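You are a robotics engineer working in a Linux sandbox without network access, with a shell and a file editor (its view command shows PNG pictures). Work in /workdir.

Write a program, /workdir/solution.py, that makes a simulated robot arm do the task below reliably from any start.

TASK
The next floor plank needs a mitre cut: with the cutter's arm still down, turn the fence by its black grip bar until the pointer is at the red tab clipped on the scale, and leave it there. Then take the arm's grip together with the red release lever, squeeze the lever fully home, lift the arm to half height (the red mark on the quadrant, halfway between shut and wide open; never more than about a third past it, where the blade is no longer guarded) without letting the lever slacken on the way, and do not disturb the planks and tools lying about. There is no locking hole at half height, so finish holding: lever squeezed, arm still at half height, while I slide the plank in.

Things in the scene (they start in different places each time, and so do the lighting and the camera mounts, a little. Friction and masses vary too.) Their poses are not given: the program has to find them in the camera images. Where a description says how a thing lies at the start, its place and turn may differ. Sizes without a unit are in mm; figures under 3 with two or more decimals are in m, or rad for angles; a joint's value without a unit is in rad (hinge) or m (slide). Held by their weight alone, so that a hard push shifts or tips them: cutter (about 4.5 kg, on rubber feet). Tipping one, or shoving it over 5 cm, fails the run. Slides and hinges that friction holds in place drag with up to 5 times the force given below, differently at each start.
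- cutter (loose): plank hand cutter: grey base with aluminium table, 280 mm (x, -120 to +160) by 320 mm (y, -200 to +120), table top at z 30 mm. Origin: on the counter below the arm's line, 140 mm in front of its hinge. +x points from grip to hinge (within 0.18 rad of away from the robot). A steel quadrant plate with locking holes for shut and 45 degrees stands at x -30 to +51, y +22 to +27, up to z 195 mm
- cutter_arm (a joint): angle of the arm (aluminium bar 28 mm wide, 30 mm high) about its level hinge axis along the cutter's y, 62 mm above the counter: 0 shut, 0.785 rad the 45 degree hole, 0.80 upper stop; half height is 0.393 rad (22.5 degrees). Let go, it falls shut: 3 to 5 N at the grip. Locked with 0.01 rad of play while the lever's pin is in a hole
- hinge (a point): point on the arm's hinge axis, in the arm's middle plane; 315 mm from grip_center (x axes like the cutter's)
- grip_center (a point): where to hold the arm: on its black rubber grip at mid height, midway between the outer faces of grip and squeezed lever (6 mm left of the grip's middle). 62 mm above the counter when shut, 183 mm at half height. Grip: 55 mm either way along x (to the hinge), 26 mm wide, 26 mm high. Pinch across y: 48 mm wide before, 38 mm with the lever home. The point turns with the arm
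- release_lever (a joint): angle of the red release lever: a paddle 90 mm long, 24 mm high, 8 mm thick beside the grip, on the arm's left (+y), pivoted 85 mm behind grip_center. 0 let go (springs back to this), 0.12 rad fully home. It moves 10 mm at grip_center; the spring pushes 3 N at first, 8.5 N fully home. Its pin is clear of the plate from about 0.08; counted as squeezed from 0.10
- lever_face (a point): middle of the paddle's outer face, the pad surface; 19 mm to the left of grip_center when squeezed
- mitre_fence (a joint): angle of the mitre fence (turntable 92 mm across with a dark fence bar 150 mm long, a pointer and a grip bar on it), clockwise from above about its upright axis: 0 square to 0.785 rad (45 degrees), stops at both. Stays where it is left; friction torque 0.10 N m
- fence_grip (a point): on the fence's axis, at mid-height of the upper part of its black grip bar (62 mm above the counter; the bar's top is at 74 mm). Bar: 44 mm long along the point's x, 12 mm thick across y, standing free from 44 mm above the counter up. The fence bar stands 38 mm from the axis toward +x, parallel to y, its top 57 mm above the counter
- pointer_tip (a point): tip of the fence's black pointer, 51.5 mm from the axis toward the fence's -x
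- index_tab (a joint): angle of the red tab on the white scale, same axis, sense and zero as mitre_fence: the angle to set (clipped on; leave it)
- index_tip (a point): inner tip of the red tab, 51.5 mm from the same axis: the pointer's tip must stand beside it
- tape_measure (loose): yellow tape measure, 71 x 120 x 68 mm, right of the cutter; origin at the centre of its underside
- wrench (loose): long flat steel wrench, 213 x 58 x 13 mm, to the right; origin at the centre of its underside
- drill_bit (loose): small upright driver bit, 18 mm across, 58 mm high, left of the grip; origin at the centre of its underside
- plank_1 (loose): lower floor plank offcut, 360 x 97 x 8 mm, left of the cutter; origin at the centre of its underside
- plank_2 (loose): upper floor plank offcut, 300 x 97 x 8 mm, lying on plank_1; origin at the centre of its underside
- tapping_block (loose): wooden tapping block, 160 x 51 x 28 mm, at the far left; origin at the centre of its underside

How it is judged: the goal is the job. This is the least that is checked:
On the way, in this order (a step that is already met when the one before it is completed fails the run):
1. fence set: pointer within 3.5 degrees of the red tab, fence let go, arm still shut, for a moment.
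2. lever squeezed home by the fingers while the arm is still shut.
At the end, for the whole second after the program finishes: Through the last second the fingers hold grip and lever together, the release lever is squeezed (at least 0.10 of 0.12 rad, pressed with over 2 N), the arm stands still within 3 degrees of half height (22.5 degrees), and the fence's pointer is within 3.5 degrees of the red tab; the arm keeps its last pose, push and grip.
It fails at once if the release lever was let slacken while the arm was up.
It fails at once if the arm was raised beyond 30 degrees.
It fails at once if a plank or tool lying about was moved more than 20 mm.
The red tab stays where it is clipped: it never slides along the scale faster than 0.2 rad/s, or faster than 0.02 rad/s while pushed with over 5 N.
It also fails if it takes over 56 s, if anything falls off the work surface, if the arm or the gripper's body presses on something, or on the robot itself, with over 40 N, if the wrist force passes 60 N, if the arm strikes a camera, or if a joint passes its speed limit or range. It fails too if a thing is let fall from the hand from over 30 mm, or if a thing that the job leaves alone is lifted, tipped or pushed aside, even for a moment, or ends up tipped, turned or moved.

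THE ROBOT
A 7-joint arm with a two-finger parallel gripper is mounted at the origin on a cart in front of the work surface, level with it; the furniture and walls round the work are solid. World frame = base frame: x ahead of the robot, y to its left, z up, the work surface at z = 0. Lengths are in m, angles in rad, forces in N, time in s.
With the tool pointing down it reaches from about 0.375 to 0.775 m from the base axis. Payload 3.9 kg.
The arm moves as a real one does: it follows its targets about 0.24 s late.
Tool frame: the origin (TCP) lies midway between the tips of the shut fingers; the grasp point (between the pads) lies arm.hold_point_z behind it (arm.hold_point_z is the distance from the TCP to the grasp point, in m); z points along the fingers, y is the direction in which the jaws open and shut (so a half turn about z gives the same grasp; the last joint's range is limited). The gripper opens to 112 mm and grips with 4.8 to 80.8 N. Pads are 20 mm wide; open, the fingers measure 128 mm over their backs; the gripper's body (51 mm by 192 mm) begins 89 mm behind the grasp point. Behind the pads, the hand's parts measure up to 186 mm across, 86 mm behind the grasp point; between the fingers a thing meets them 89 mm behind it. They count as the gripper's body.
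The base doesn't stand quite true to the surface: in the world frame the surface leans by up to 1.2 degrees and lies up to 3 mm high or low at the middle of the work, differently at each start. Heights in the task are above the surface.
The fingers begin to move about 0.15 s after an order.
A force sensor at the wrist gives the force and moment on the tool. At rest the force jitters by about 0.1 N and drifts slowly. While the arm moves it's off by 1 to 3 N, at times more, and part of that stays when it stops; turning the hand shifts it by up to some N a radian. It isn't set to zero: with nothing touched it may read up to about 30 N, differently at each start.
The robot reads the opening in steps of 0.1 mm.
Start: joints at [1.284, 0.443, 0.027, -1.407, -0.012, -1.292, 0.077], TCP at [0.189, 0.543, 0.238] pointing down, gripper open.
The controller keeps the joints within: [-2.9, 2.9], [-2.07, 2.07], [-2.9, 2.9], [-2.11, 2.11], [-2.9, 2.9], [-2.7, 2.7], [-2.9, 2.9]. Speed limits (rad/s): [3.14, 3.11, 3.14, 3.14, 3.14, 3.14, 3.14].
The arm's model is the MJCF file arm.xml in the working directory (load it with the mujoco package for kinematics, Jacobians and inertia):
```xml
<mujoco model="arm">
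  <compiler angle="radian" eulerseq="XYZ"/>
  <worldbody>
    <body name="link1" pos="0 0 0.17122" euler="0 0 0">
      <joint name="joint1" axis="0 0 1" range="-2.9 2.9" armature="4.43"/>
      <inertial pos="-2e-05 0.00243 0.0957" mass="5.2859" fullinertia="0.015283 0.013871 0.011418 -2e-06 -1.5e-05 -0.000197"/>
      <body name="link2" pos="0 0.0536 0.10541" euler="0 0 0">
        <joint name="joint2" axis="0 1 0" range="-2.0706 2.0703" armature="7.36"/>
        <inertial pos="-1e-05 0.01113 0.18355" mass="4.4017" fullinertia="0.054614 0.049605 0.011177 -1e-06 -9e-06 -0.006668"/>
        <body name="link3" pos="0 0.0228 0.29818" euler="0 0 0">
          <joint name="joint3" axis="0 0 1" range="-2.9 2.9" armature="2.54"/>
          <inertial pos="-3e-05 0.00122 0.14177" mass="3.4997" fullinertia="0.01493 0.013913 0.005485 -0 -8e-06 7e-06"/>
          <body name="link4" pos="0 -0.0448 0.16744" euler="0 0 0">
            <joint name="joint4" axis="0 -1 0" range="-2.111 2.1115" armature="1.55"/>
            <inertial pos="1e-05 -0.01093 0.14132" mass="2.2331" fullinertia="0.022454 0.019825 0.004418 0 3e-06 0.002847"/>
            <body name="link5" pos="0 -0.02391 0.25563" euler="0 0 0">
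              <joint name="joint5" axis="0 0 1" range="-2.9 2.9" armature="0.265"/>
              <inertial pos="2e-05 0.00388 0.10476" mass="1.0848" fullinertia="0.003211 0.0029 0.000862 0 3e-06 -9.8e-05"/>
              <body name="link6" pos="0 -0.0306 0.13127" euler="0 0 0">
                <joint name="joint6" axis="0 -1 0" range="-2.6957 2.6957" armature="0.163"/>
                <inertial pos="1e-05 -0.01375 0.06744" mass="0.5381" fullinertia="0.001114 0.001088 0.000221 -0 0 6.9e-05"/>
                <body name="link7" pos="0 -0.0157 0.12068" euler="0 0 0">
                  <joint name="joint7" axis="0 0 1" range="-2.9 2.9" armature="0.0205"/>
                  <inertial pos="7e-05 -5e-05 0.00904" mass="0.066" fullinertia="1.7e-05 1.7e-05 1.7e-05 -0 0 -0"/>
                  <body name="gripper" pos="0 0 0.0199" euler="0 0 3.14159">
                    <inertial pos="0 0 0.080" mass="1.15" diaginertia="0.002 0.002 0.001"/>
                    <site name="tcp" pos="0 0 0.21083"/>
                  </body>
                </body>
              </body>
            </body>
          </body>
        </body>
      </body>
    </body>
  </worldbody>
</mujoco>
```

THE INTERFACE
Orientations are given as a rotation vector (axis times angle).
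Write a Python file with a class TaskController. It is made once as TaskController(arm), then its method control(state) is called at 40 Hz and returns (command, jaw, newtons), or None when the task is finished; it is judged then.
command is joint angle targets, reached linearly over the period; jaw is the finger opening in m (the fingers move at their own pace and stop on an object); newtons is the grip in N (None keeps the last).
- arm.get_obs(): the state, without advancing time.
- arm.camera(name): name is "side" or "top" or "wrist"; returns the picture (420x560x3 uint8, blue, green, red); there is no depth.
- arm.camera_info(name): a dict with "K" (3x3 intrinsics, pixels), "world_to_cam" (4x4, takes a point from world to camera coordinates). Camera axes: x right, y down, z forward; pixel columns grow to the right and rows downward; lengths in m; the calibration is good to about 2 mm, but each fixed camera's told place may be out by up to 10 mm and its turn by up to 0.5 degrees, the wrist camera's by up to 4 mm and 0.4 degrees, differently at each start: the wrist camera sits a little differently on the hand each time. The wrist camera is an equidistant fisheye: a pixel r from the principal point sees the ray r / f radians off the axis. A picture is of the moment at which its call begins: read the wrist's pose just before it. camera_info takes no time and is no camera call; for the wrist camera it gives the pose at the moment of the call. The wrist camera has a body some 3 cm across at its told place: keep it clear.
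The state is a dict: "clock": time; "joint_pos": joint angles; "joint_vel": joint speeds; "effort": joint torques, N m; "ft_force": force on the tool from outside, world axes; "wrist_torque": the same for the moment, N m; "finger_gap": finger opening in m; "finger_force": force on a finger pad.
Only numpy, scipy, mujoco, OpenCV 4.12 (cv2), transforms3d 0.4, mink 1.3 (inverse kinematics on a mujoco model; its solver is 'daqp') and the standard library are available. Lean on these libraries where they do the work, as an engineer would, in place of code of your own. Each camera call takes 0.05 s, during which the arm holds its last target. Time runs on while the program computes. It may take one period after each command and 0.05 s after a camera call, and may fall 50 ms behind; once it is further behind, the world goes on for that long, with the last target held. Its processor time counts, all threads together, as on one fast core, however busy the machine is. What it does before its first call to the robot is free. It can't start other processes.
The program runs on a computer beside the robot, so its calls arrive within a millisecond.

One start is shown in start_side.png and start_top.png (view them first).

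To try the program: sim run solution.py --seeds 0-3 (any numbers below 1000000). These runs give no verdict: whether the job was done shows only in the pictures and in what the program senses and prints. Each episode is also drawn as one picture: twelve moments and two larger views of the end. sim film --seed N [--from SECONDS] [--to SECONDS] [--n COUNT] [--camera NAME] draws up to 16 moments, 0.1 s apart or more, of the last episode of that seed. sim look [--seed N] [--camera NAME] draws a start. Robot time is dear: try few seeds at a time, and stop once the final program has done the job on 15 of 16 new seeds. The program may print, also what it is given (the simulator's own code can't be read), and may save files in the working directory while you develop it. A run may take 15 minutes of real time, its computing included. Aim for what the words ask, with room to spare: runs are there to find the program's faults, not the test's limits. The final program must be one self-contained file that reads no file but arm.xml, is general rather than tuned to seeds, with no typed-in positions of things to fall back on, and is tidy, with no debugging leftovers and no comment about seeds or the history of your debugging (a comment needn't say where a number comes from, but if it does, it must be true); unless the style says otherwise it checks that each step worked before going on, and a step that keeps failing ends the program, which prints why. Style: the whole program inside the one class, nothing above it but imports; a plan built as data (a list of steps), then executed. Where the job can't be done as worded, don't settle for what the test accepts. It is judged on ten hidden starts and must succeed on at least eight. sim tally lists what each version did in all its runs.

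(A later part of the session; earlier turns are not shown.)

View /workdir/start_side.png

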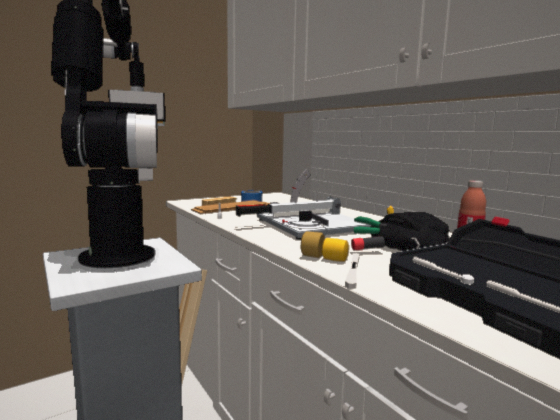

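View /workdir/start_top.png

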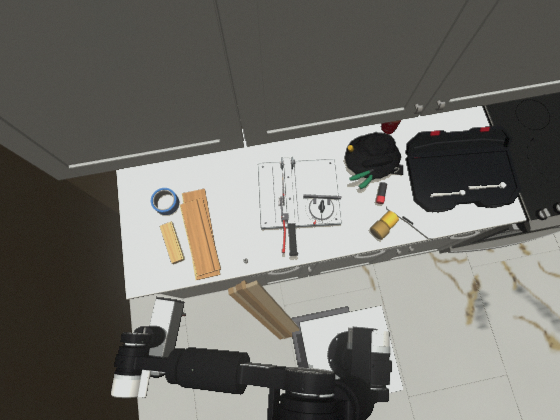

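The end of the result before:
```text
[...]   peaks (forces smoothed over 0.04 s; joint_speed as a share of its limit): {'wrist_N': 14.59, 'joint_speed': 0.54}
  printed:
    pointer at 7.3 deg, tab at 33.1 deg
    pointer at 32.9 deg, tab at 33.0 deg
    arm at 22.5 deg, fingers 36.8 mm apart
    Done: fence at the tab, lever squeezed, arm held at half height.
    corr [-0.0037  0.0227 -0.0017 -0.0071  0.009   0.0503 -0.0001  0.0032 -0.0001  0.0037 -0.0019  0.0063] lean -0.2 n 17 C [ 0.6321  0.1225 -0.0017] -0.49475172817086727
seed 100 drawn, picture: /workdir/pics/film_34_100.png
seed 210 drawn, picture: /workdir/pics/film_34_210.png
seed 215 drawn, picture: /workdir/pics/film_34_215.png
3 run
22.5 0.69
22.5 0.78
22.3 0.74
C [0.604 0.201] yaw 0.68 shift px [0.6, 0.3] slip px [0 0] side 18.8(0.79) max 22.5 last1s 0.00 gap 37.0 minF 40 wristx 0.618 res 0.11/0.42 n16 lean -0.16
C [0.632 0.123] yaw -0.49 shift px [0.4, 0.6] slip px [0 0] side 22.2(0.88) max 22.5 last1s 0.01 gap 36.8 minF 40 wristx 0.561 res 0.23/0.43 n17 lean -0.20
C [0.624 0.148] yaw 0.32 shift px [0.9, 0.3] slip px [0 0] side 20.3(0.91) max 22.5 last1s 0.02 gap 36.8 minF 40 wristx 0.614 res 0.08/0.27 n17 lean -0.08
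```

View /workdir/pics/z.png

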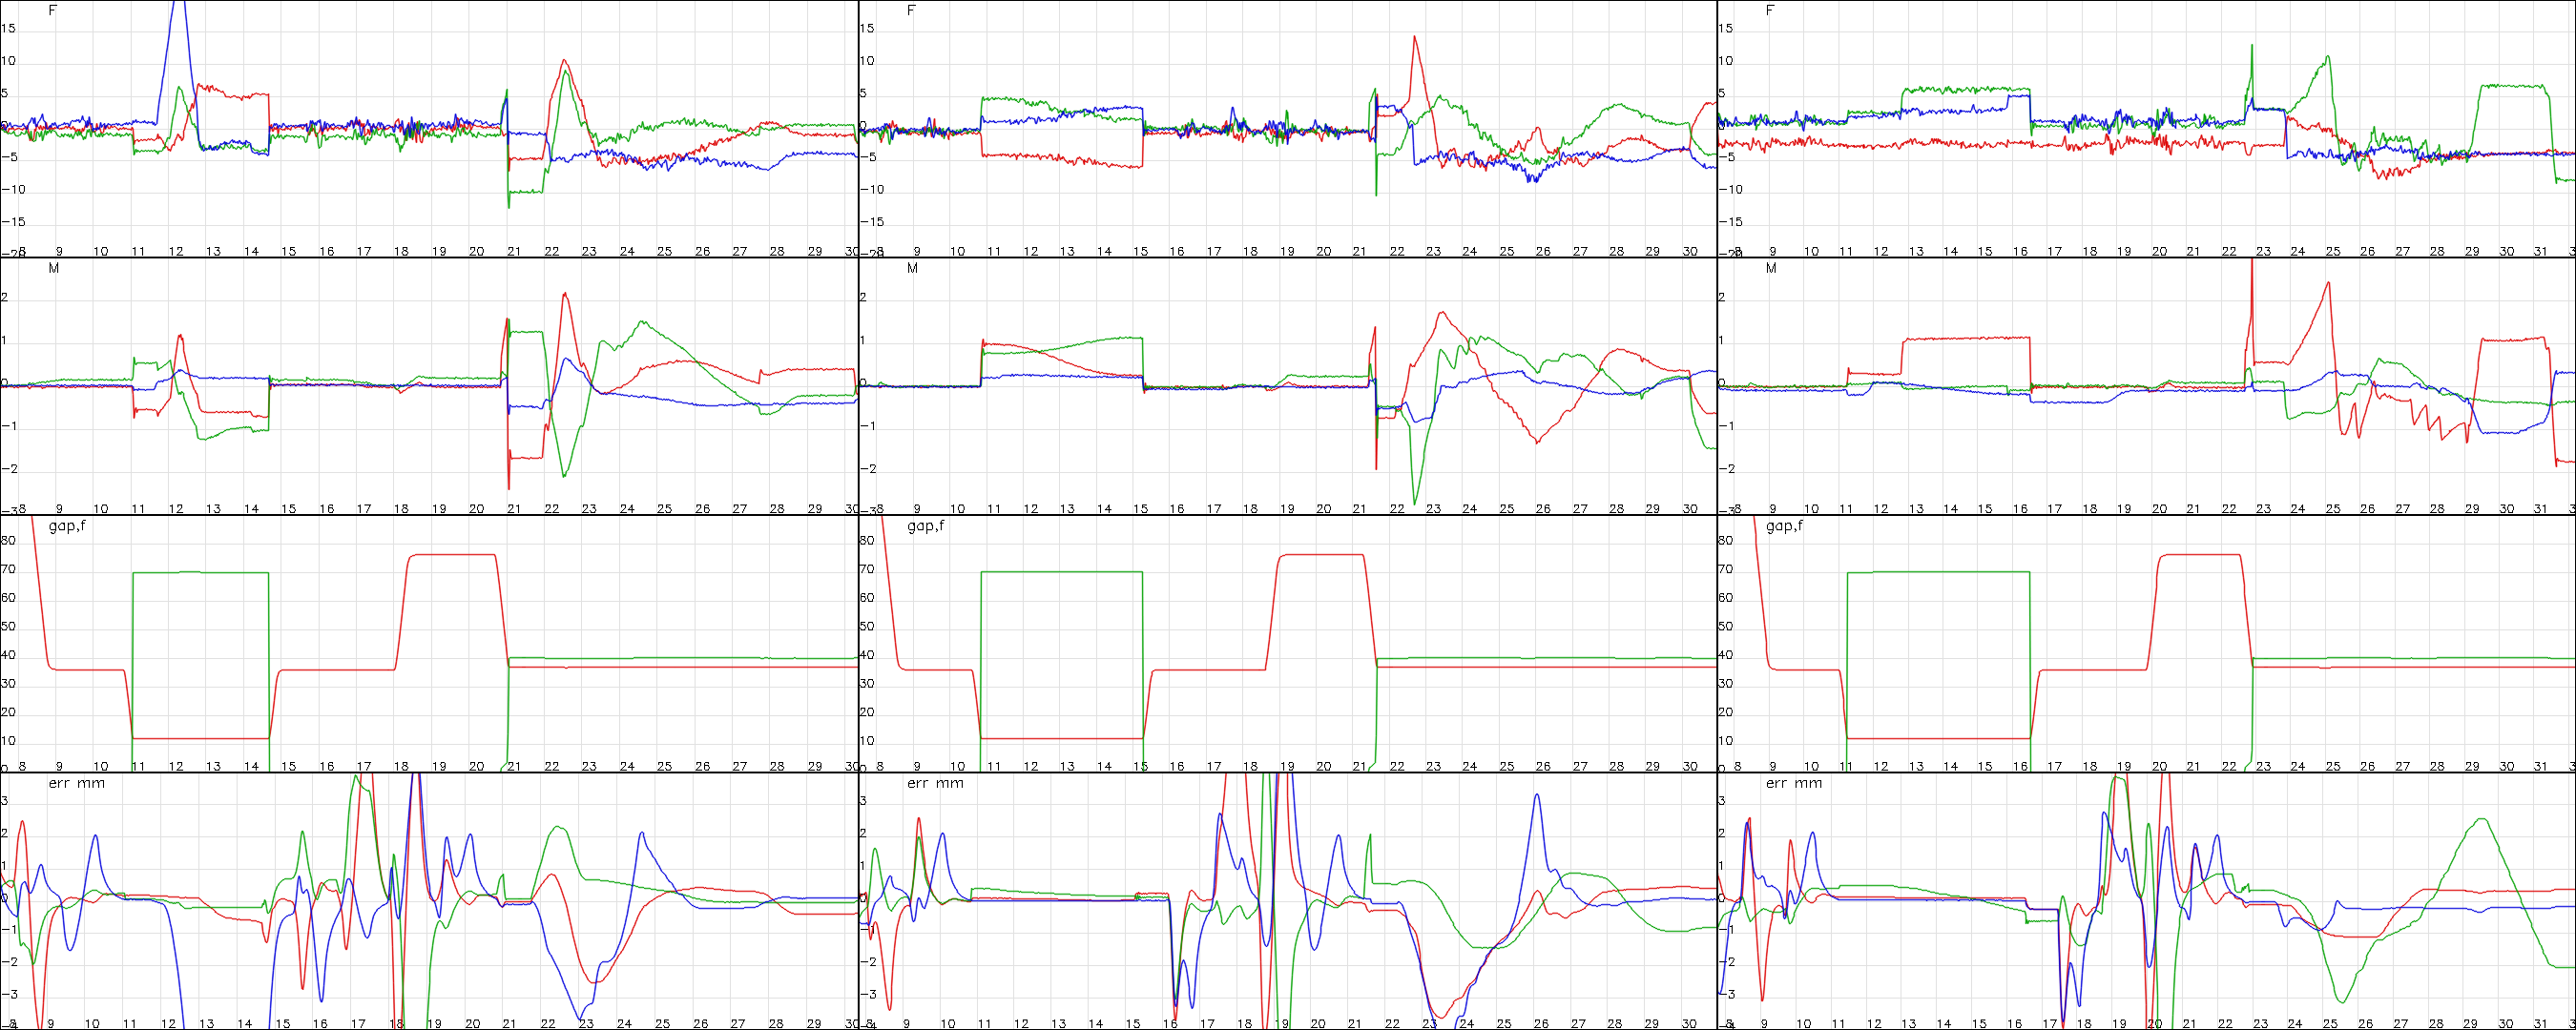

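```bash
cd /workdir; sed -n '20,62p;140,200p;255,420p' solution.py; python -m pyflakes solution.py 2>&1 | head -3; md5sum solution.py; sim run solution.py --seeds 300-307 | grep -v drawn
```

```text
    PERIOD = 0.025
    SETTLE_TIME = 0.55
    TURN_RATE = 0.9

    # The cutter's build, in its own frame.
    SCREWS = np.array([[-0.10, 0.10, 0.0305], [-0.10, -0.18, 0.0305], [0.14, -0.18, 0.0305],
                       [-0.02, 0.0, 0.078], [0.07, 0.0, 0.078]])
    SCREW_RADIUS = 0.0045
    FENCE_GRIP = np.array([-0.052, -0.125, 0.062])
    FENCE_BAR_GAP = (0.0105, 0.0135)    # finger gaps that show a proper hold
    POINTER_HEIGHT, POINTER_RADII = 0.041, (0.031, 0.043)
    TAB_HEIGHT, TAB_RADII = 0.0375, (0.053, 0.060)
    HINGE = np.array([0.140, 0.0, 0.062])
    GRIP_CENTER = np.array([-0.175, 0.006, 0.062])
    SQUEEZED_GAP = (0.035, 0.0385)
    HALF_HEIGHT = np.radians(22.5)

    # Viewpoints of the hand: (position, yaw, pitch).
    SURVEY_VIEWS = [((-0.15, -0.03, 0.23), 0.0, 0.0),
                    ((-0.05, -0.10, 0.22), 0.0, -0.3),
                    ((-0.08, -0.14, 0.15), 0.9, 0.0)]
    DIAL_VIEW = ((-0.10, -0.125, 0.14), 0.0, 0.0)
    CLEAR_IMAGE_ROWS = 235      # below this row the hand is in the wrist picture

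    # Ways to fit between the robot's inner reach and the cabinet, in order of preference.
    VIEW_SETBACKS = sorted(np.linspace(-0.04, 0.08, 13), key=abs)
    FENCE_LEANS = sorted(np.linspace(-0.32, 0.32, 17), key=abs)
    GRIP_LEANS = np.linspace(-0.2, 0.32, 14)

    HOVER = np.array([0.0, 0.0, 0.055])
    FENCE_OPENING, FENCE_FORCE = 0.036, 70.0
    LEVER_OPENING, LEVER_FORCE = 0.076, 40.0
    FENCE_TURN_RATE = 0.13
    FENCE_TOLERANCE = np.radians(1.2)
    LIFT_TOLERANCE = np.radians(0.7)
    MAX_TRIM = np.radians(3.0)
    CONTACT_LIMIT = 15.0        # force against the motion that counts as an obstacle
    STRAIN_LIMIT = 35.0         # force in any direction while a part of the cutter is held
    GIVE_RATE, MAX_GIVE = 0.0006, 0.008         # m/s per N, m
    FENCE_DEADBAND, LIFT_DEADBAND = 5.0, 1.5    # forces that the hand does not yield to
    WRIST_MAX_X = 0.62          # keeps the wrist clear of the wall cabinet

    def __init__(self, arm):

    def read_scale(self):
        picture = yield from self.look_from(self.DIAL_VIEW)
        self.fence_angle, self.tab_angle = self.measure_dial(picture)
        print(f"pointer at {np.degrees(self.fence_angle):.1f} deg, "
              f"tab at {np.degrees(self.tab_angle):.1f} deg")

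    def set_fence(self):
        if self.fence_angle is None:
            yield from self.read_scale()
        if abs(self.fence_angle - self.tab_angle) > self.FENCE_TOLERANCE:
            yield from self.turn_fence()
            yield from self.read_scale()
        miss = self.fence_angle - self.tab_angle
        self.require(abs(miss) <= self.FENCE_TOLERANCE,
                     f"the pointer is {np.degrees(miss):.1f} deg off the tab")

    def turn_fence(self):
        """Turns the fence to the tab, with the hand as upright as the room allows."""
        start, goal = self.fence_angle, self.tab_angle
        above = self.FENCE_GRIP + self.HOVER
        lean = self.first_reachable(
            self.FENCE_LEANS, lambda lean: [self.hand(point, -angle, lean)
                                            for point in (above, self.FENCE_GRIP) for angle in (start, goal)])
        self.fence_angle = None
        self.jaw = self.FENCE_OPENING
        yield from self.move_to(self.hand(above, -start, lean))
        try:
            yield from self.take(self.hand(self.FENCE_GRIP, -start, lean), self.FENCE_FORCE)
            self.require_gap(self.FENCE_BAR_GAP, "the fence's grip bar")
            yield from self.twist_fence(start, goal, lean)
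        except self.StepFailed:
            yield from self.let_go(self.FENCE_OPENING)
            raise
        yield from self.let_go(self.FENCE_OPENING)

    def squeeze_lever(self):
        """Pinches grip and lever, with the wrist as far from the cabinet as the reach allows."""
        self.lean = self.first_reachable(
            self.GRIP_LEANS, lambda lean: [self.hand_on_arm(angle, lean) for angle in (0.0, self.HALF_HEIGHT)])
        self.jaw = self.LEVER_OPENING
        yield from self.move_to(self.hand(self.GRIP_CENTER + self.HOVER, 0.0, self.lean))
        try:
            yield from self.take(self.hand_on_arm(0.0, self.lean), self.LEVER_FORCE)
            self.require_squeezed()
        except self.StepFailed:
            yield from self.let_go(self.LEVER_OPENING)
            raise

    def lift_arm(self):
        self.arm_target = self.arm_angle()
        yield from self.swing_arm(self.HALF_HEIGHT, 6.0)
        self.require(abs(self.arm_angle() - self.HALF_HEIGHT) < self.MAX_TRIM, "the arm did not come up")

    def hold_arm(self):
        """Takes up the robot's sag under the load, then checks the hold."""
        goal = self.arm_target + self.HALF_HEIGHT - self.arm_angle()
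        yield from self.swing_arm(min(goal, self.HALF_HEIGHT + self.MAX_TRIM), 1.0)
        yield from self.wait(0.8)
        self.require_squeezed()
        angle = self.arm_angle()
        return self.transform(tcp.xpos, Rotation.from_matrix(tcp.xmat.reshape(3, 3))) @ self.tcp_to_grasp

    def solve_joints(self, pose, guess):
        self.configuration.update(guess)
        self.tcp_task.set_target(mink.SE3.from_matrix(pose @ np.linalg.inv(self.tcp_to_grasp)))
        for _ in range(40):
            step = mink.solve_ik(self.configuration, [self.tcp_task, self.elbow_task], 1.0, "daqp",
                                 damping=1e-6, limits=self.limits)
            size = np.abs(step).max()
            self.configuration.integrate_inplace(step / max(1.0, size / 0.3), 1.0)
            if size < 1e-4:
                break
        return self.configuration.q

    # ------------------------------------------------------------------ motion

    def wait(self, duration):
        for _ in range(round(duration / self.PERIOD)):
            yield

    def ramp(self, duration):
        """Progress from 0 to 1 for each period of a smooth move and of the settling after it."""
        times = np.arange(self.PERIOD, duration + self.SETTLE_TIME, self.PERIOD)
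        return 0.5 - 0.5 * np.cos(np.pi * np.minimum(times / duration, 1.0))

    def halt_above(self, limit, force):
        """Stops the robot where it is, and fails the step, if the force passes the limit."""
        size = np.linalg.norm(force)
        if size > limit:
            self.joints = np.array(self.state["joint_pos"])
            raise self.StepFailed(f"the hand met a force of {size:.0f} N")

    def move_to(self, goal, speed=0.22, force_limit=CONTACT_LIMIT):
        """Moves the grasp point along a straight line at the given mean speed."""
        start = self.grasp_pose(self.joints)
        ends = Rotation.from_matrix([start[:3, :3], goal[:3, :3]])
        turn, shift = Slerp([0, 1], ends), goal[:3, 3] - start[:3, 3]
        duration = max(0.7, np.linalg.norm(shift) / speed, (ends[0].inv() * ends[1]).magnitude() / self.TURN_RATE)
        rest_force = np.array(self.state["ft_force"])
        for progress in self.ramp(duration):
            self.halt_above(force_limit, self.state["ft_force"] - rest_force)
            pose = self.transform(start[:3, 3] + progress * shift, turn(progress))
            self.joints = self.solve_joints(pose, self.joints)
            yield

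    def give_way(self, force, deadband):
        """Lets the hand drift with that part of the force which exceeds the deadband."""
        strain = force - np.clip(force, -deadband, deadband)
        self.give = np.clip(self.give + self.GIVE_RATE * self.PERIOD * strain, -self.MAX_GIVE, self.MAX_GIVE)

    def twist_fence(self, start, goal, lean):
        """Turns the held fence about its axis, yielding to forces in any direction."""
        for progress in self.ramp(max(1.0, abs(goal - start) / self.FENCE_TURN_RATE)):
            force = (self.state["ft_force"] - self.free_force) @ self.cutter[:3, :3]
            self.halt_above(self.STRAIN_LIMIT, force)
            self.give_way(force, self.FENCE_DEADBAND)
            angle = start + progress * (goal - start)
            self.joints = self.solve_joints(self.hand(self.FENCE_GRIP + self.give, -angle, lean), self.joints)
            yield

    def swing_arm(self, goal, duration):
        """Swings the held arm about its hinge, yielding to forces along and across it."""
        start = self.arm_target
        for progress in self.ramp(duration):
            self.arm_target = start + progress * (goal - start)
            arm_axes = self.cutter[:3, :3] @ Rotation.from_euler("y", self.arm_target).as_matrix()
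            force = (self.state["ft_force"] - self.free_force) @ arm_axes
            self.halt_above(self.CONTACT_LIMIT, min(force[2], 0.0))     # the arm will not rise
            self.halt_above(self.STRAIN_LIMIT, force)
            self.require_squeezed()
            self.give_way(force * (1, 1, 0), self.LIFT_DEADBAND)
            self.joints = self.solve_joints(self.hand_on_arm(self.arm_target, self.lean), self.joints)
            yield

    def move_jaws(self, opening, newtons):
        """Orders an opening and waits until the fingers have come to rest."""
        self.jaw, self.newtons = opening, newtons
        yield from self.wait(0.25)
        for _ in range(15):
            gap = self.state["finger_gap"]
            yield from self.wait(0.2)
            if abs(self.state["finger_gap"] - gap) < 0.00015:
                return

    def take(self, pose, newtons):
        """Lowers the open hand to the pose and closes it."""
        yield from self.move_to(pose, speed=0.06)
        self.free_force = np.array(self.state["ft_force"])
        yield from self.move_jaws(0.0, newtons)

    def let_go(self, opening):
        """Opens the fingers and rises clear."""
        self.give = np.zeros(3)
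        yield from self.move_jaws(opening, self.newtons)
        above = self.transform(self.cutter[:3, :3] @ self.HOVER) @ self.grasp_pose(self.joints)
        yield from self.move_to(above, force_limit=self.STRAIN_LIMIT)

    # ------------------------------------------------------------------ vision

    def match_cutter_from_above(self):
        """Rough cutter pose: matches its black grips and red lever in a plan view of the reach."""
        info, image = self.arm.camera_info("top"), self.arm.camera("top")
        cell = 0.003
        xs, ys = np.meshgrid(np.arange(0.15, 0.90, cell), np.arange(-0.55, 0.65, cell))
        points = np.stack([xs, ys, np.full_like(xs, 0.07), np.ones_like(xs)], axis=-1)
        rays = points @ (info["K"] @ info["world_to_cam"][:3]).T
        plan_view = self.sample(image, rays[..., :2] / rays[..., 2:])
        dark = np.minimum(self.dark_marks(plan_view, (19, 19)) / 0.7, 1)
        red = np.minimum(cv2.morphologyEx(self.redness(plan_view), cv2.MORPH_TOPHAT, np.ones((7, 7))) / 0.35, 1)

        offsets = np.stack(np.meshgrid(*[np.arange(-62, 63) * cell] * 2), axis=-1)
        candidates = []
        for yaw in np.arange(-1.0, 1.0, 0.035):
            turn = Rotation.from_euler("z", yaw)
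            x, y = np.moveaxis(offsets @ turn.as_matrix()[:2, :2] + self.GRIP_CENTER[:2], -1, 0)

            def patch(x0, x1, y0, y1):
                inside = (x > x0) & (x < x1) & (y > y0) & (y < y1)
                return np.float32(inside / inside.sum())

            grip = patch(-0.230, -0.120, -0.013, 0.013)
            beside_grip = patch(-0.230, -0.130, -0.036, -0.018) + patch(-0.112, -0.090, -0.012, 0.012)
            fence_grip = patch(-0.072, -0.032, -0.132, -0.118)
            beside_fence_grip = patch(-0.080, -0.050, -0.110, -0.090) + patch(-0.080, -0.050, -0.160, -0.140)
            lever = patch(-0.220, -0.105, 0.025, 0.035)
            cues = [cv2.filter2D(dark, -1, grip - 0.25 * beside_grip),
                    cv2.filter2D(dark, -1, fence_grip - 0.25 * beside_fence_grip),
                    cv2.filter2D(red, -1, lever)]
            score = np.prod(np.maximum(cues, 0), axis=0)
            best = np.unravel_index(score.argmax(), score.shape)
            origin = np.array([xs[best], ys[best], self.GRIP_CENTER[2]]) - turn.apply(self.GRIP_CENTER)
            candidates.append((score[best], self.transform(origin, turn)))
        score, pose = max(candidates, key=lambda candidate: candidate[0])
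        self.require(score > 0.12, f"nothing in the top picture looks like the cutter (score {score:.2f})")
        return pose

    def look_from(self, view):
        """Takes a wrist picture, shifted into reach if need be, and refines the cutter's pose."""

        def poses(setback):
            return [self.transform((-setback, 0, 0)) @ self.hand(*view)]

        yield from self.move_to(*poses(self.first_reachable(self.VIEW_SETBACKS, poses)))
        picture = self.arm.camera_info("wrist"), self.arm.camera("wrist")
        earlier = self.sightings
        for reach in (0.008 if earlier else 0.035, 0.004):
            found = self.find_screws(picture, reach)
            self.require(len(found) >= 2, "fewer than two of the cutter's screws are in the picture")
            self.fit_cutter(earlier + found)
        self.sightings = earlier + found
        return picture

    def find_screws(self, picture, reach):
        """Looks for each dark screw head within reach of where it is expected."""
        info, image = picture
        cell = 0.0004
        half_template, half_search = round(0.008 / cell), round(reach / cell)
        steps = np.arange(-half_template - half_search, half_template + half_search + 1) * cell
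        grid = np.stack([*np.meshgrid(steps, steps), np.zeros((len(steps),) * 2)], axis=-1)
        radius = np.linalg.norm(grid[half_search:-half_search, half_search:-half_search], axis=-1)
        template = np.float32(np.clip((self.SCREW_RADIUS - radius) / 0.001, -1, 1))
        found = []
        for index, screw in enumerate(self.SCREWS):
            column, row = self.project(info, screw, self.correction)
            if not (10 < column < image.shape[1] - 10 and 10 < row < self.CLEAR_IMAGE_ROWS):
                continue
7aff0326bfa03a8fab149aa5128df294  solution.py
seed 300: ran (33.13 s, 0.41 s of it while the program computed)
  peaks (forces smoothed over 0.04 s; joint_speed as a share of its limit): {'wrist_N': 11.56, 'joint_speed': 0.5}
  printed:
    pointer at 5.1 deg, tab at 37.1 deg
    pointer at 36.8 deg, tab at 37.0 deg
    arm at 22.5 deg, fingers 36.8 mm apart
    Done: fence at the tab, lever squeezed, arm held at half height.
seed 301: ran (32.52 s, 0.34 s of it while the program computed)
  peaks (forces smoothed over 0.04 s; joint_speed as a share of its limit): {'wrist_N': 8.66, 'joint_speed': 0.42}
  printed:
    pointer at 6.4 deg, tab at 35.7 deg
    pointer at 35.7 deg, tab at 35.6 deg
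    arm at 22.5 deg, fingers 36.7 mm apart
    Done: fence at the tab, lever squeezed, arm held at half height.
seed 302: ran (31.77 s, 0.37 s of it while the program computed)
  peaks (forces smoothed over 0.04 s; joint_speed as a share of its limit): {'wrist_N': 8.91, 'joint_speed': 0.52}
  printed:
    pointer at 1.5 deg, tab at 26.3 deg
    pointer at 25.9 deg, tab at 26.2 deg
    arm at 22.5 deg, fingers 36.8 mm apart
    Done: fence at the tab, lever squeezed, arm held at half height.
seed 303: ran (31.07 s, 0.42 s of it while the program computed)
  peaks (forces smoothed over 0.04 s; joint_speed as a share of its limit): {'wrist_N': 11.5, 'joint_speed': 0.48}
  printed:
    pointer at 5.9 deg, tab at 24.0 deg
    pointer at 23.5 deg, tab at 23.9 deg
    arm at 22.5 deg, fingers 36.7 mm apart
    Done: fence at the tab, lever squeezed, arm held at half height.
seed 304: ran (33.68 s, 0.53 s of it while the program computed)
  peaks (forces smoothed over 0.04 s; joint_speed as a share of its limit): {'wrist_N': 8.68, 'joint_speed': 0.45}
  printed:
    pointer at 1.6 deg, tab at 36.2 deg
    pointer at 36.0 deg, tab at 36.3 deg
    arm at 22.5 deg, fingers 36.8 mm apart
    Done: fence at the tab, lever squeezed, arm held at half height.
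seed 305: ran (32.63 s, 0.36 s of it while the program computed)
  peaks (forces smoothed over 0.04 s; joint_speed as a share of its limit): {'wrist_N': 7.95, 'joint_speed': 0.46}
  printed:
    pointer at 0.7 deg, tab at 33.1 deg
    pointer at 32.5 deg, tab at 33.2 deg
    arm at 22.5 deg, fingers 36.8 mm apart
    Done: fence at the tab, lever squeezed, arm held at half height.
seed 306: ran (32.97 s, 0.33 s of it while the program computed)
  peaks (forces smoothed over 0.04 s; joint_speed as a share of its limit): {'wrist_N': 10.77, 'joint_speed': 0.43}
  printed:
    pointer at 7.1 deg, tab at 37.6 deg
    pointer at 37.1 deg, tab at 37.5 deg
    arm at 22.5 deg, fingers 36.7 mm apart
    Done: fence at the tab, lever squeezed, arm held at half height.
seed 307: ran (31.35 s, 0.35 s of it while the program computed)
  peaks (forces smoothed over 0.04 s; joint_speed as a share of its limit): {'wrist_N': 9.13, 'joint_speed': 0.47}
  printed:
    pointer at 1.6 deg, tab at 24.1 deg
    pointer at 23.9 deg, tab at 24.2 deg
    arm at 22.5 deg, fingers 36.8 mm apart
    Done: fence at the tab, lever squeezed, arm held at half height.
8 run
```

```bash
cd /workdir; sim run solution.py --seeds 308-315 | grep -v drawn; python - <<'E'
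import cv2,glob,numpy as np
o=[]
for s in range(300,316):
    im=cv2.imread(glob.glob('pics/film_*_%d.png'%s)[-1]);w=im[675:965,130:600];t=im[795:985,720:1060];sd=im[510:610,980:1130]
    a=np.hstack([cv2.resize(w,(389,240)),cv2.resize(t,(400,240)),cv2.resize(sd,(211,240))]);cv2.putText(a,str(s),(3,18),0,.7,(255,0,0),2);o.append(a)
for k in (0,1):cv2.imwrite('pics/e%d.png'%k,np.vstack([np.hstack(o[i:i+2]) for i in range(8*k,8*k+8,2)]))
E
sim tally; md5sum solution.py
```

View /workdir/pics/e0.png

View /workdir/pics/e1.png

```text
seed 308: ran (31.22 s, 0.62 s of it while the program computed)
  peaks (forces smoothed over 0.04 s; joint_speed as a share of its limit): {'wrist_N': 12.54, 'joint_speed': 0.54}
  printed:
    pointer at 1.8 deg, tab at 23.2 deg
    pointer at 23.0 deg, tab at 23.1 deg
    arm at 22.5 deg, fingers 36.7 mm apart
    Done: fence at the tab, lever squeezed, arm held at half height.
seed 309: ran (33.67 s, 0.72 s of it while the program computed)
  peaks (forces smoothed over 0.04 s; joint_speed as a share of its limit): {'wrist_N': 13.68, 'joint_speed': 0.41}
  printed:
    pointer at 1.7 deg, tab at 33.4 deg
    pointer at 33.0 deg, tab at 33.4 deg
    arm at 22.5 deg, fingers 36.8 mm apart
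    Done: fence at the tab, lever squeezed, arm held at half height.
seed 310: ran (32.34 s, 0.42 s of it while the program computed)
  peaks (forces smoothed over 0.04 s; joint_speed as a share of its limit): {'wrist_N': 11.35, 'joint_speed': 0.41}
  printed:
    pointer at 1.7 deg, tab at 26.3 deg
    pointer at 25.9 deg, tab at 26.3 deg
    arm at 22.5 deg, fingers 36.8 mm apart
    Done: fence at the tab, lever squeezed, arm held at half height.
seed 311: ran (33.25 s, 0.42 s of it while the program computed)
  peaks (forces smoothed over 0.04 s; joint_speed as a share of its limit): {'wrist_N': 9.92, 'joint_speed': 0.52}
  printed:
    pointer at 0.9 deg, tab at 36.2 deg
    pointer at 35.8 deg, tab at 36.2 deg
    arm at 22.5 deg, fingers 36.7 mm apart
    Done: fence at the tab, lever squeezed, arm held at half height.
seed 312: ran (31.52 s, 0.38 s of it while the program computed)
  peaks (forces smoothed over 0.04 s; joint_speed as a share of its limit): {'wrist_N': 14.3, 'joint_speed': 0.45}
  printed:
    pointer at 4.1 deg, tab at 26.4 deg
    pointer at 26.4 deg, tab at 26.5 deg
    arm at 22.5 deg, fingers 36.7 mm apart
    Done: fence at the tab, lever squeezed, arm held at half height.
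seed 313: ran (32.06 s, 0.41 s of it while the program computed)
  peaks (forces smoothed over 0.04 s; joint_speed as a share of its limit): {'wrist_N': 7.99, 'joint_speed': 0.42}
  printed:
    pointer at 4.5 deg, tab at 28.0 deg
    pointer at 27.6 deg, tab at 28.0 deg
    arm at 22.5 deg, fingers 36.7 mm apart
    Done: fence at the tab, lever squeezed, arm held at half height.
seed 314: ran (32.21 s, 0.43 s of it while the program computed)
  peaks (forces smoothed over 0.04 s; joint_speed as a share of its limit): {'wrist_N': 9.74, 'joint_speed': 0.42}
  printed:
    pointer at 1.0 deg, tab at 26.7 deg
    pointer at 26.4 deg, tab at 26.8 deg
    arm at 22.5 deg, fingers 36.8 mm apart
    Done: fence at the tab, lever squeezed, arm held at half height.
seed 315: ran (32.52 s, 0.53 s of it while the program computed)
  peaks (forces smoothed over 0.04 s; joint_speed as a share of its limit): {'wrist_N': 11.29, 'joint_speed': 0.52}
  printed:
    pointer at 6.8 deg, tab at 34.9 deg
    pointer at 34.5 deg, tab at 34.7 deg
    arm at 22.5 deg, fingers 36.8 mm apart
    Done: fence at the tab, lever squeezed, arm held at half height.
8 run
version 1, dev/p0.py: 4 runs, on seeds 0-3; peak wrist force 0 N, highest fall 0 mm, largest shift of a thing to be left alone 6 mm
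version 2, dev/base.py: 2 runs, on seeds 0-1; peak wrist force 1 N, highest fall 0 mm, largest shift of a thing to be left alone 6 mm
version 3, dev/t.py: 2 runs, on seeds 0-1; peak wrist force 19 N, highest fall 0 mm, largest shift of a thing to be left alone 6 mm
version 4, dev/t.py: 2 runs, on seeds 1-2; peak wrist force 15 N, highest fall 0 mm, largest shift of a thing to be left alone 6 mm
version 5, dev/t.py: 4 runs, on seeds 3-6; peak wrist force 17 N, highest fall 0 mm, largest shift of a thing to be left alone 6 mm
version 6, solution.py: 8 runs, on seeds 100-107; peak wrist force 14 N, highest fall 0 mm, largest shift of a thing to be left alone 6 mm
version 7, dev/t.py: 1 runs, on seeds 100; peak wrist force 0 N, highest fall 0 mm, largest shift of a thing to be left alone 6 mm
version 8, dev/t.py: 6 runs, on seeds 100,205,215,219,224,235; peak wrist force 18 N, highest fall 0 mm, largest shift of a thing to be left alone 6 mm
version 9, dev/t.py: 2 runs, on seeds 205,215; peak wrist force 40 N, highest fall 0 mm, largest shift of a thing to be left alone 6 mm
version 10, dev/t.py: 3 runs, on seeds 100,210,215; peak wrist force 27 N, highest fall 0 mm, largest shift of a thing to be left alone 6 mm
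version 11, solution.py as it stands: 16 runs, on seeds 300-315; peak wrist force 14 N, highest fall 0 mm, largest shift of a thing to be left alone 6 mm
7aff0326bfa03a8fab149aa5128df294  solution.py
```

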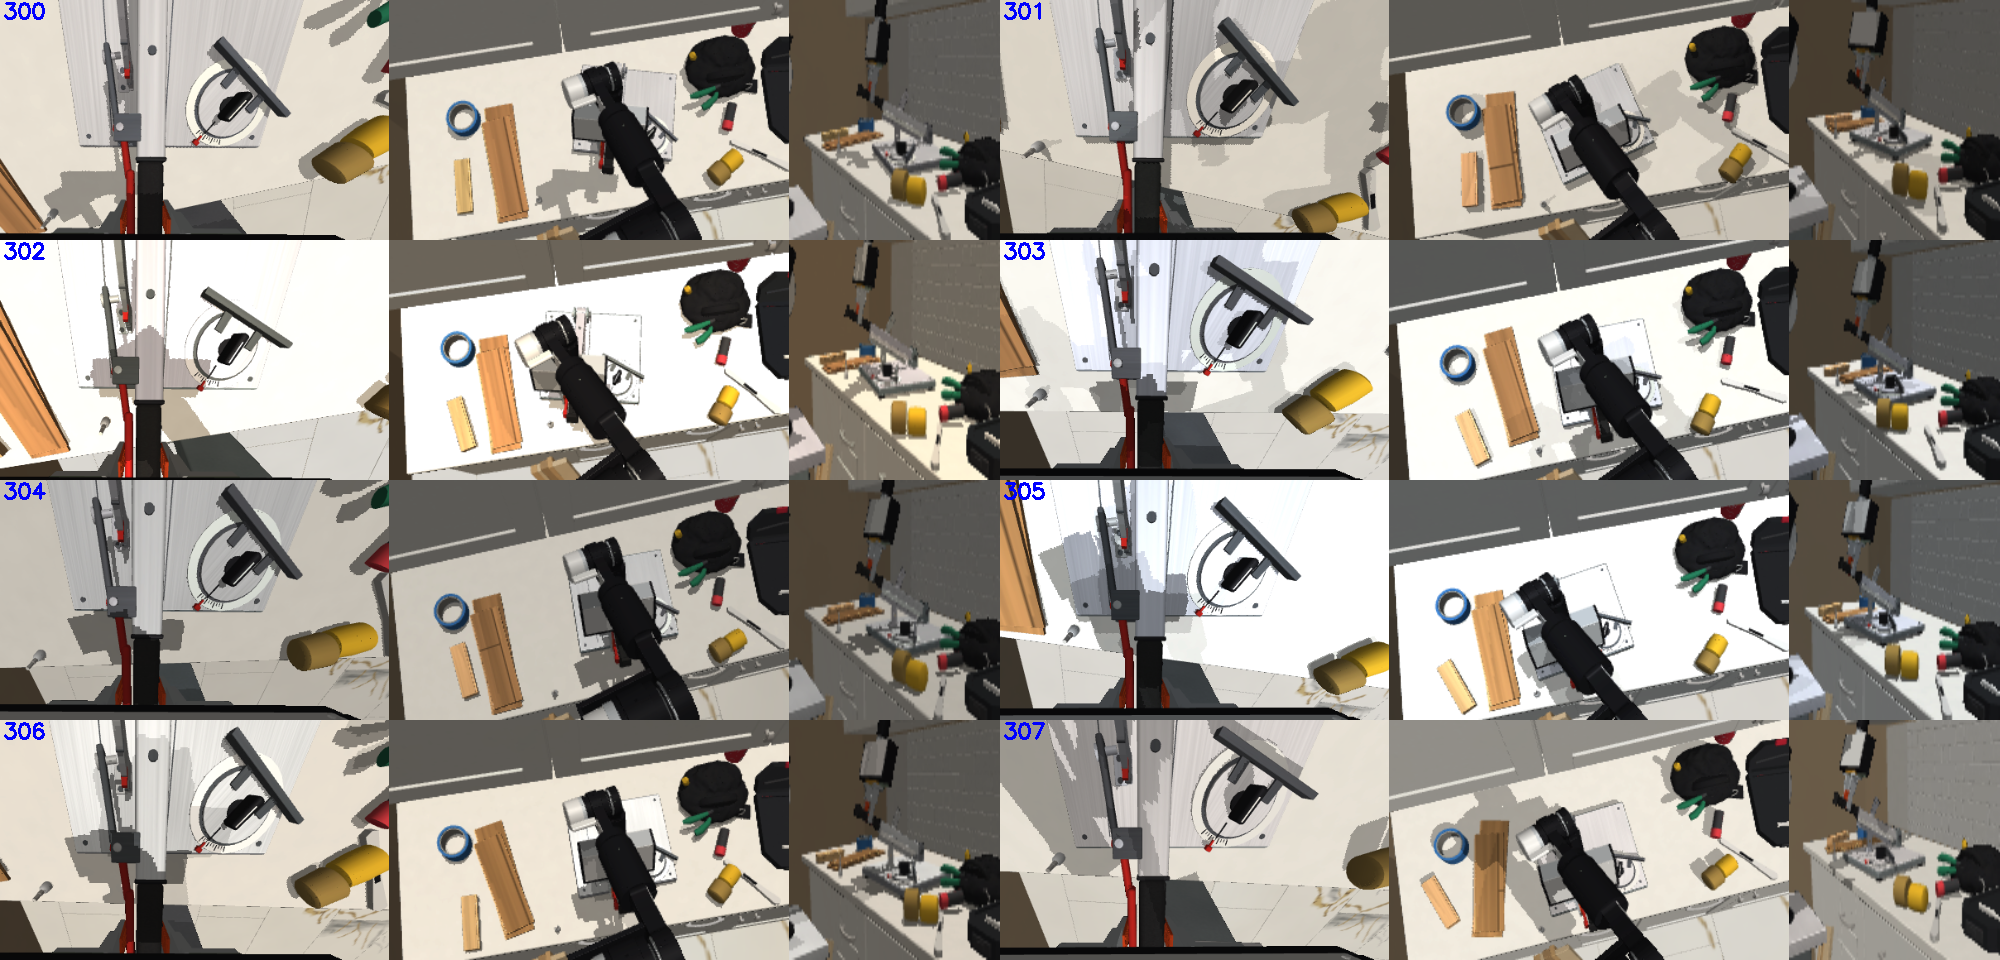

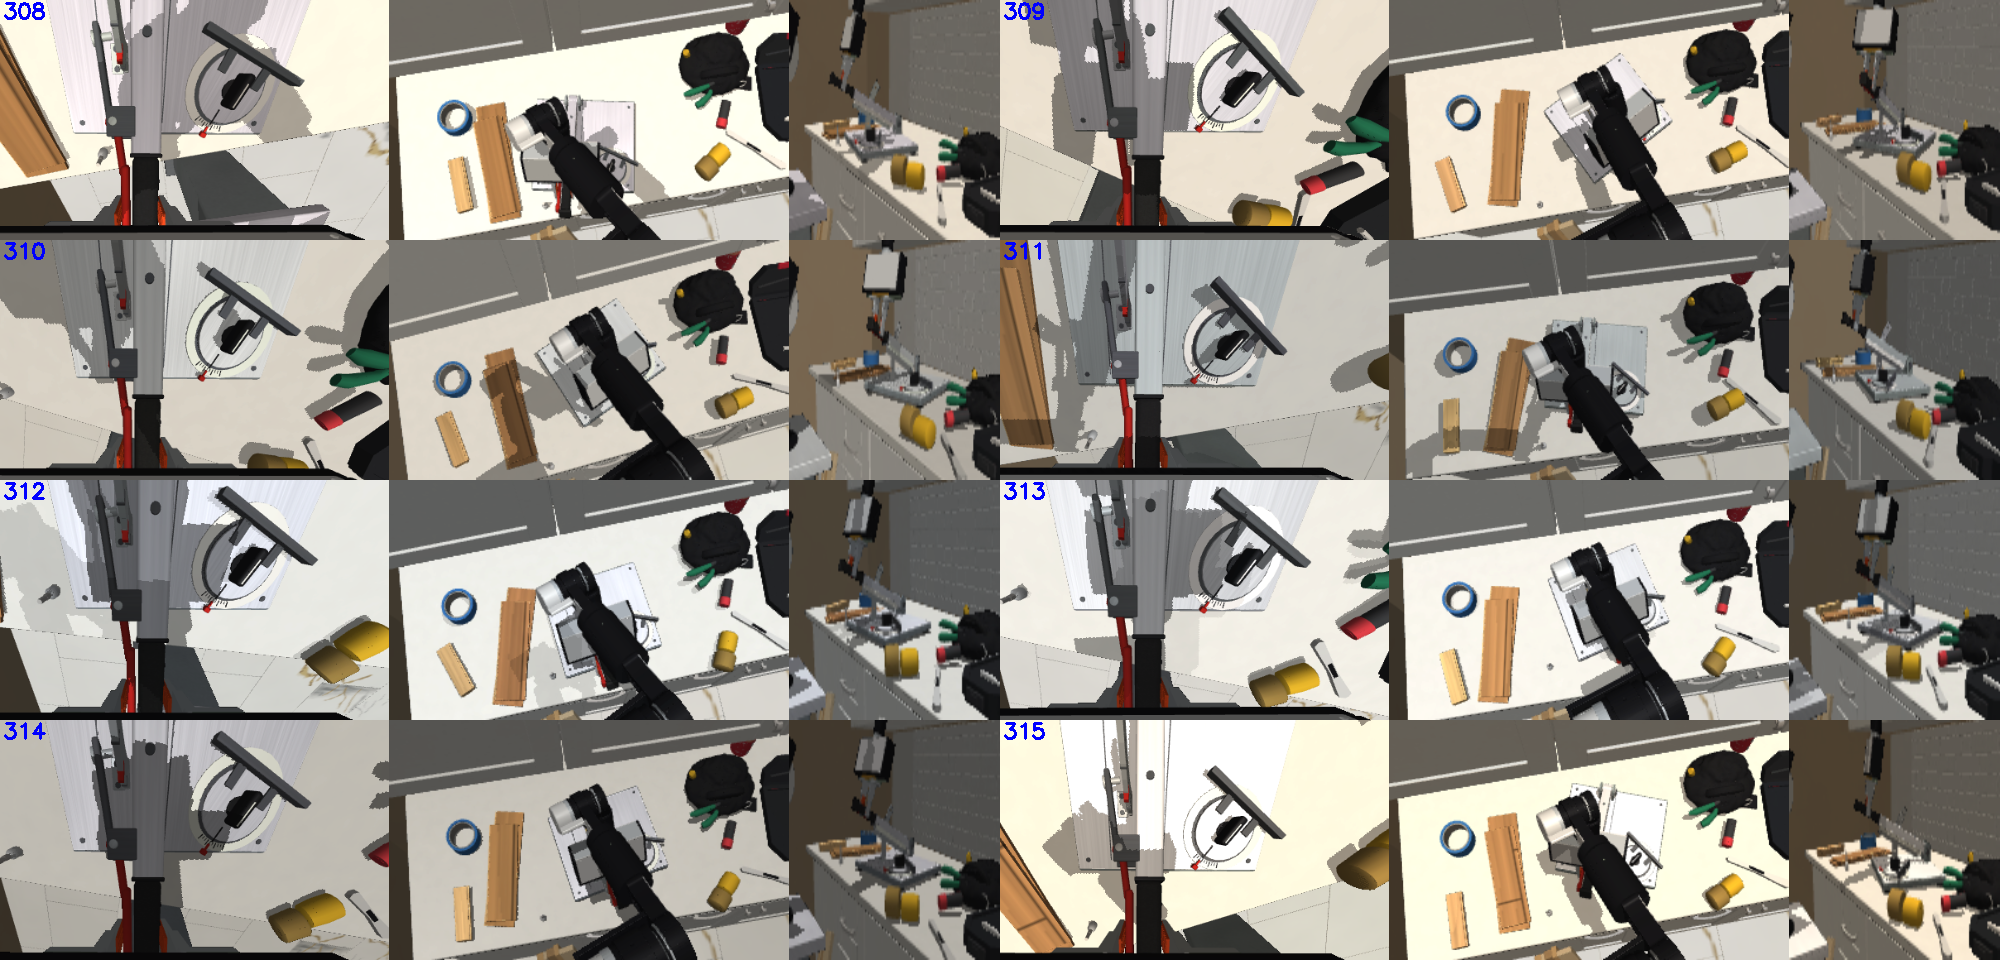

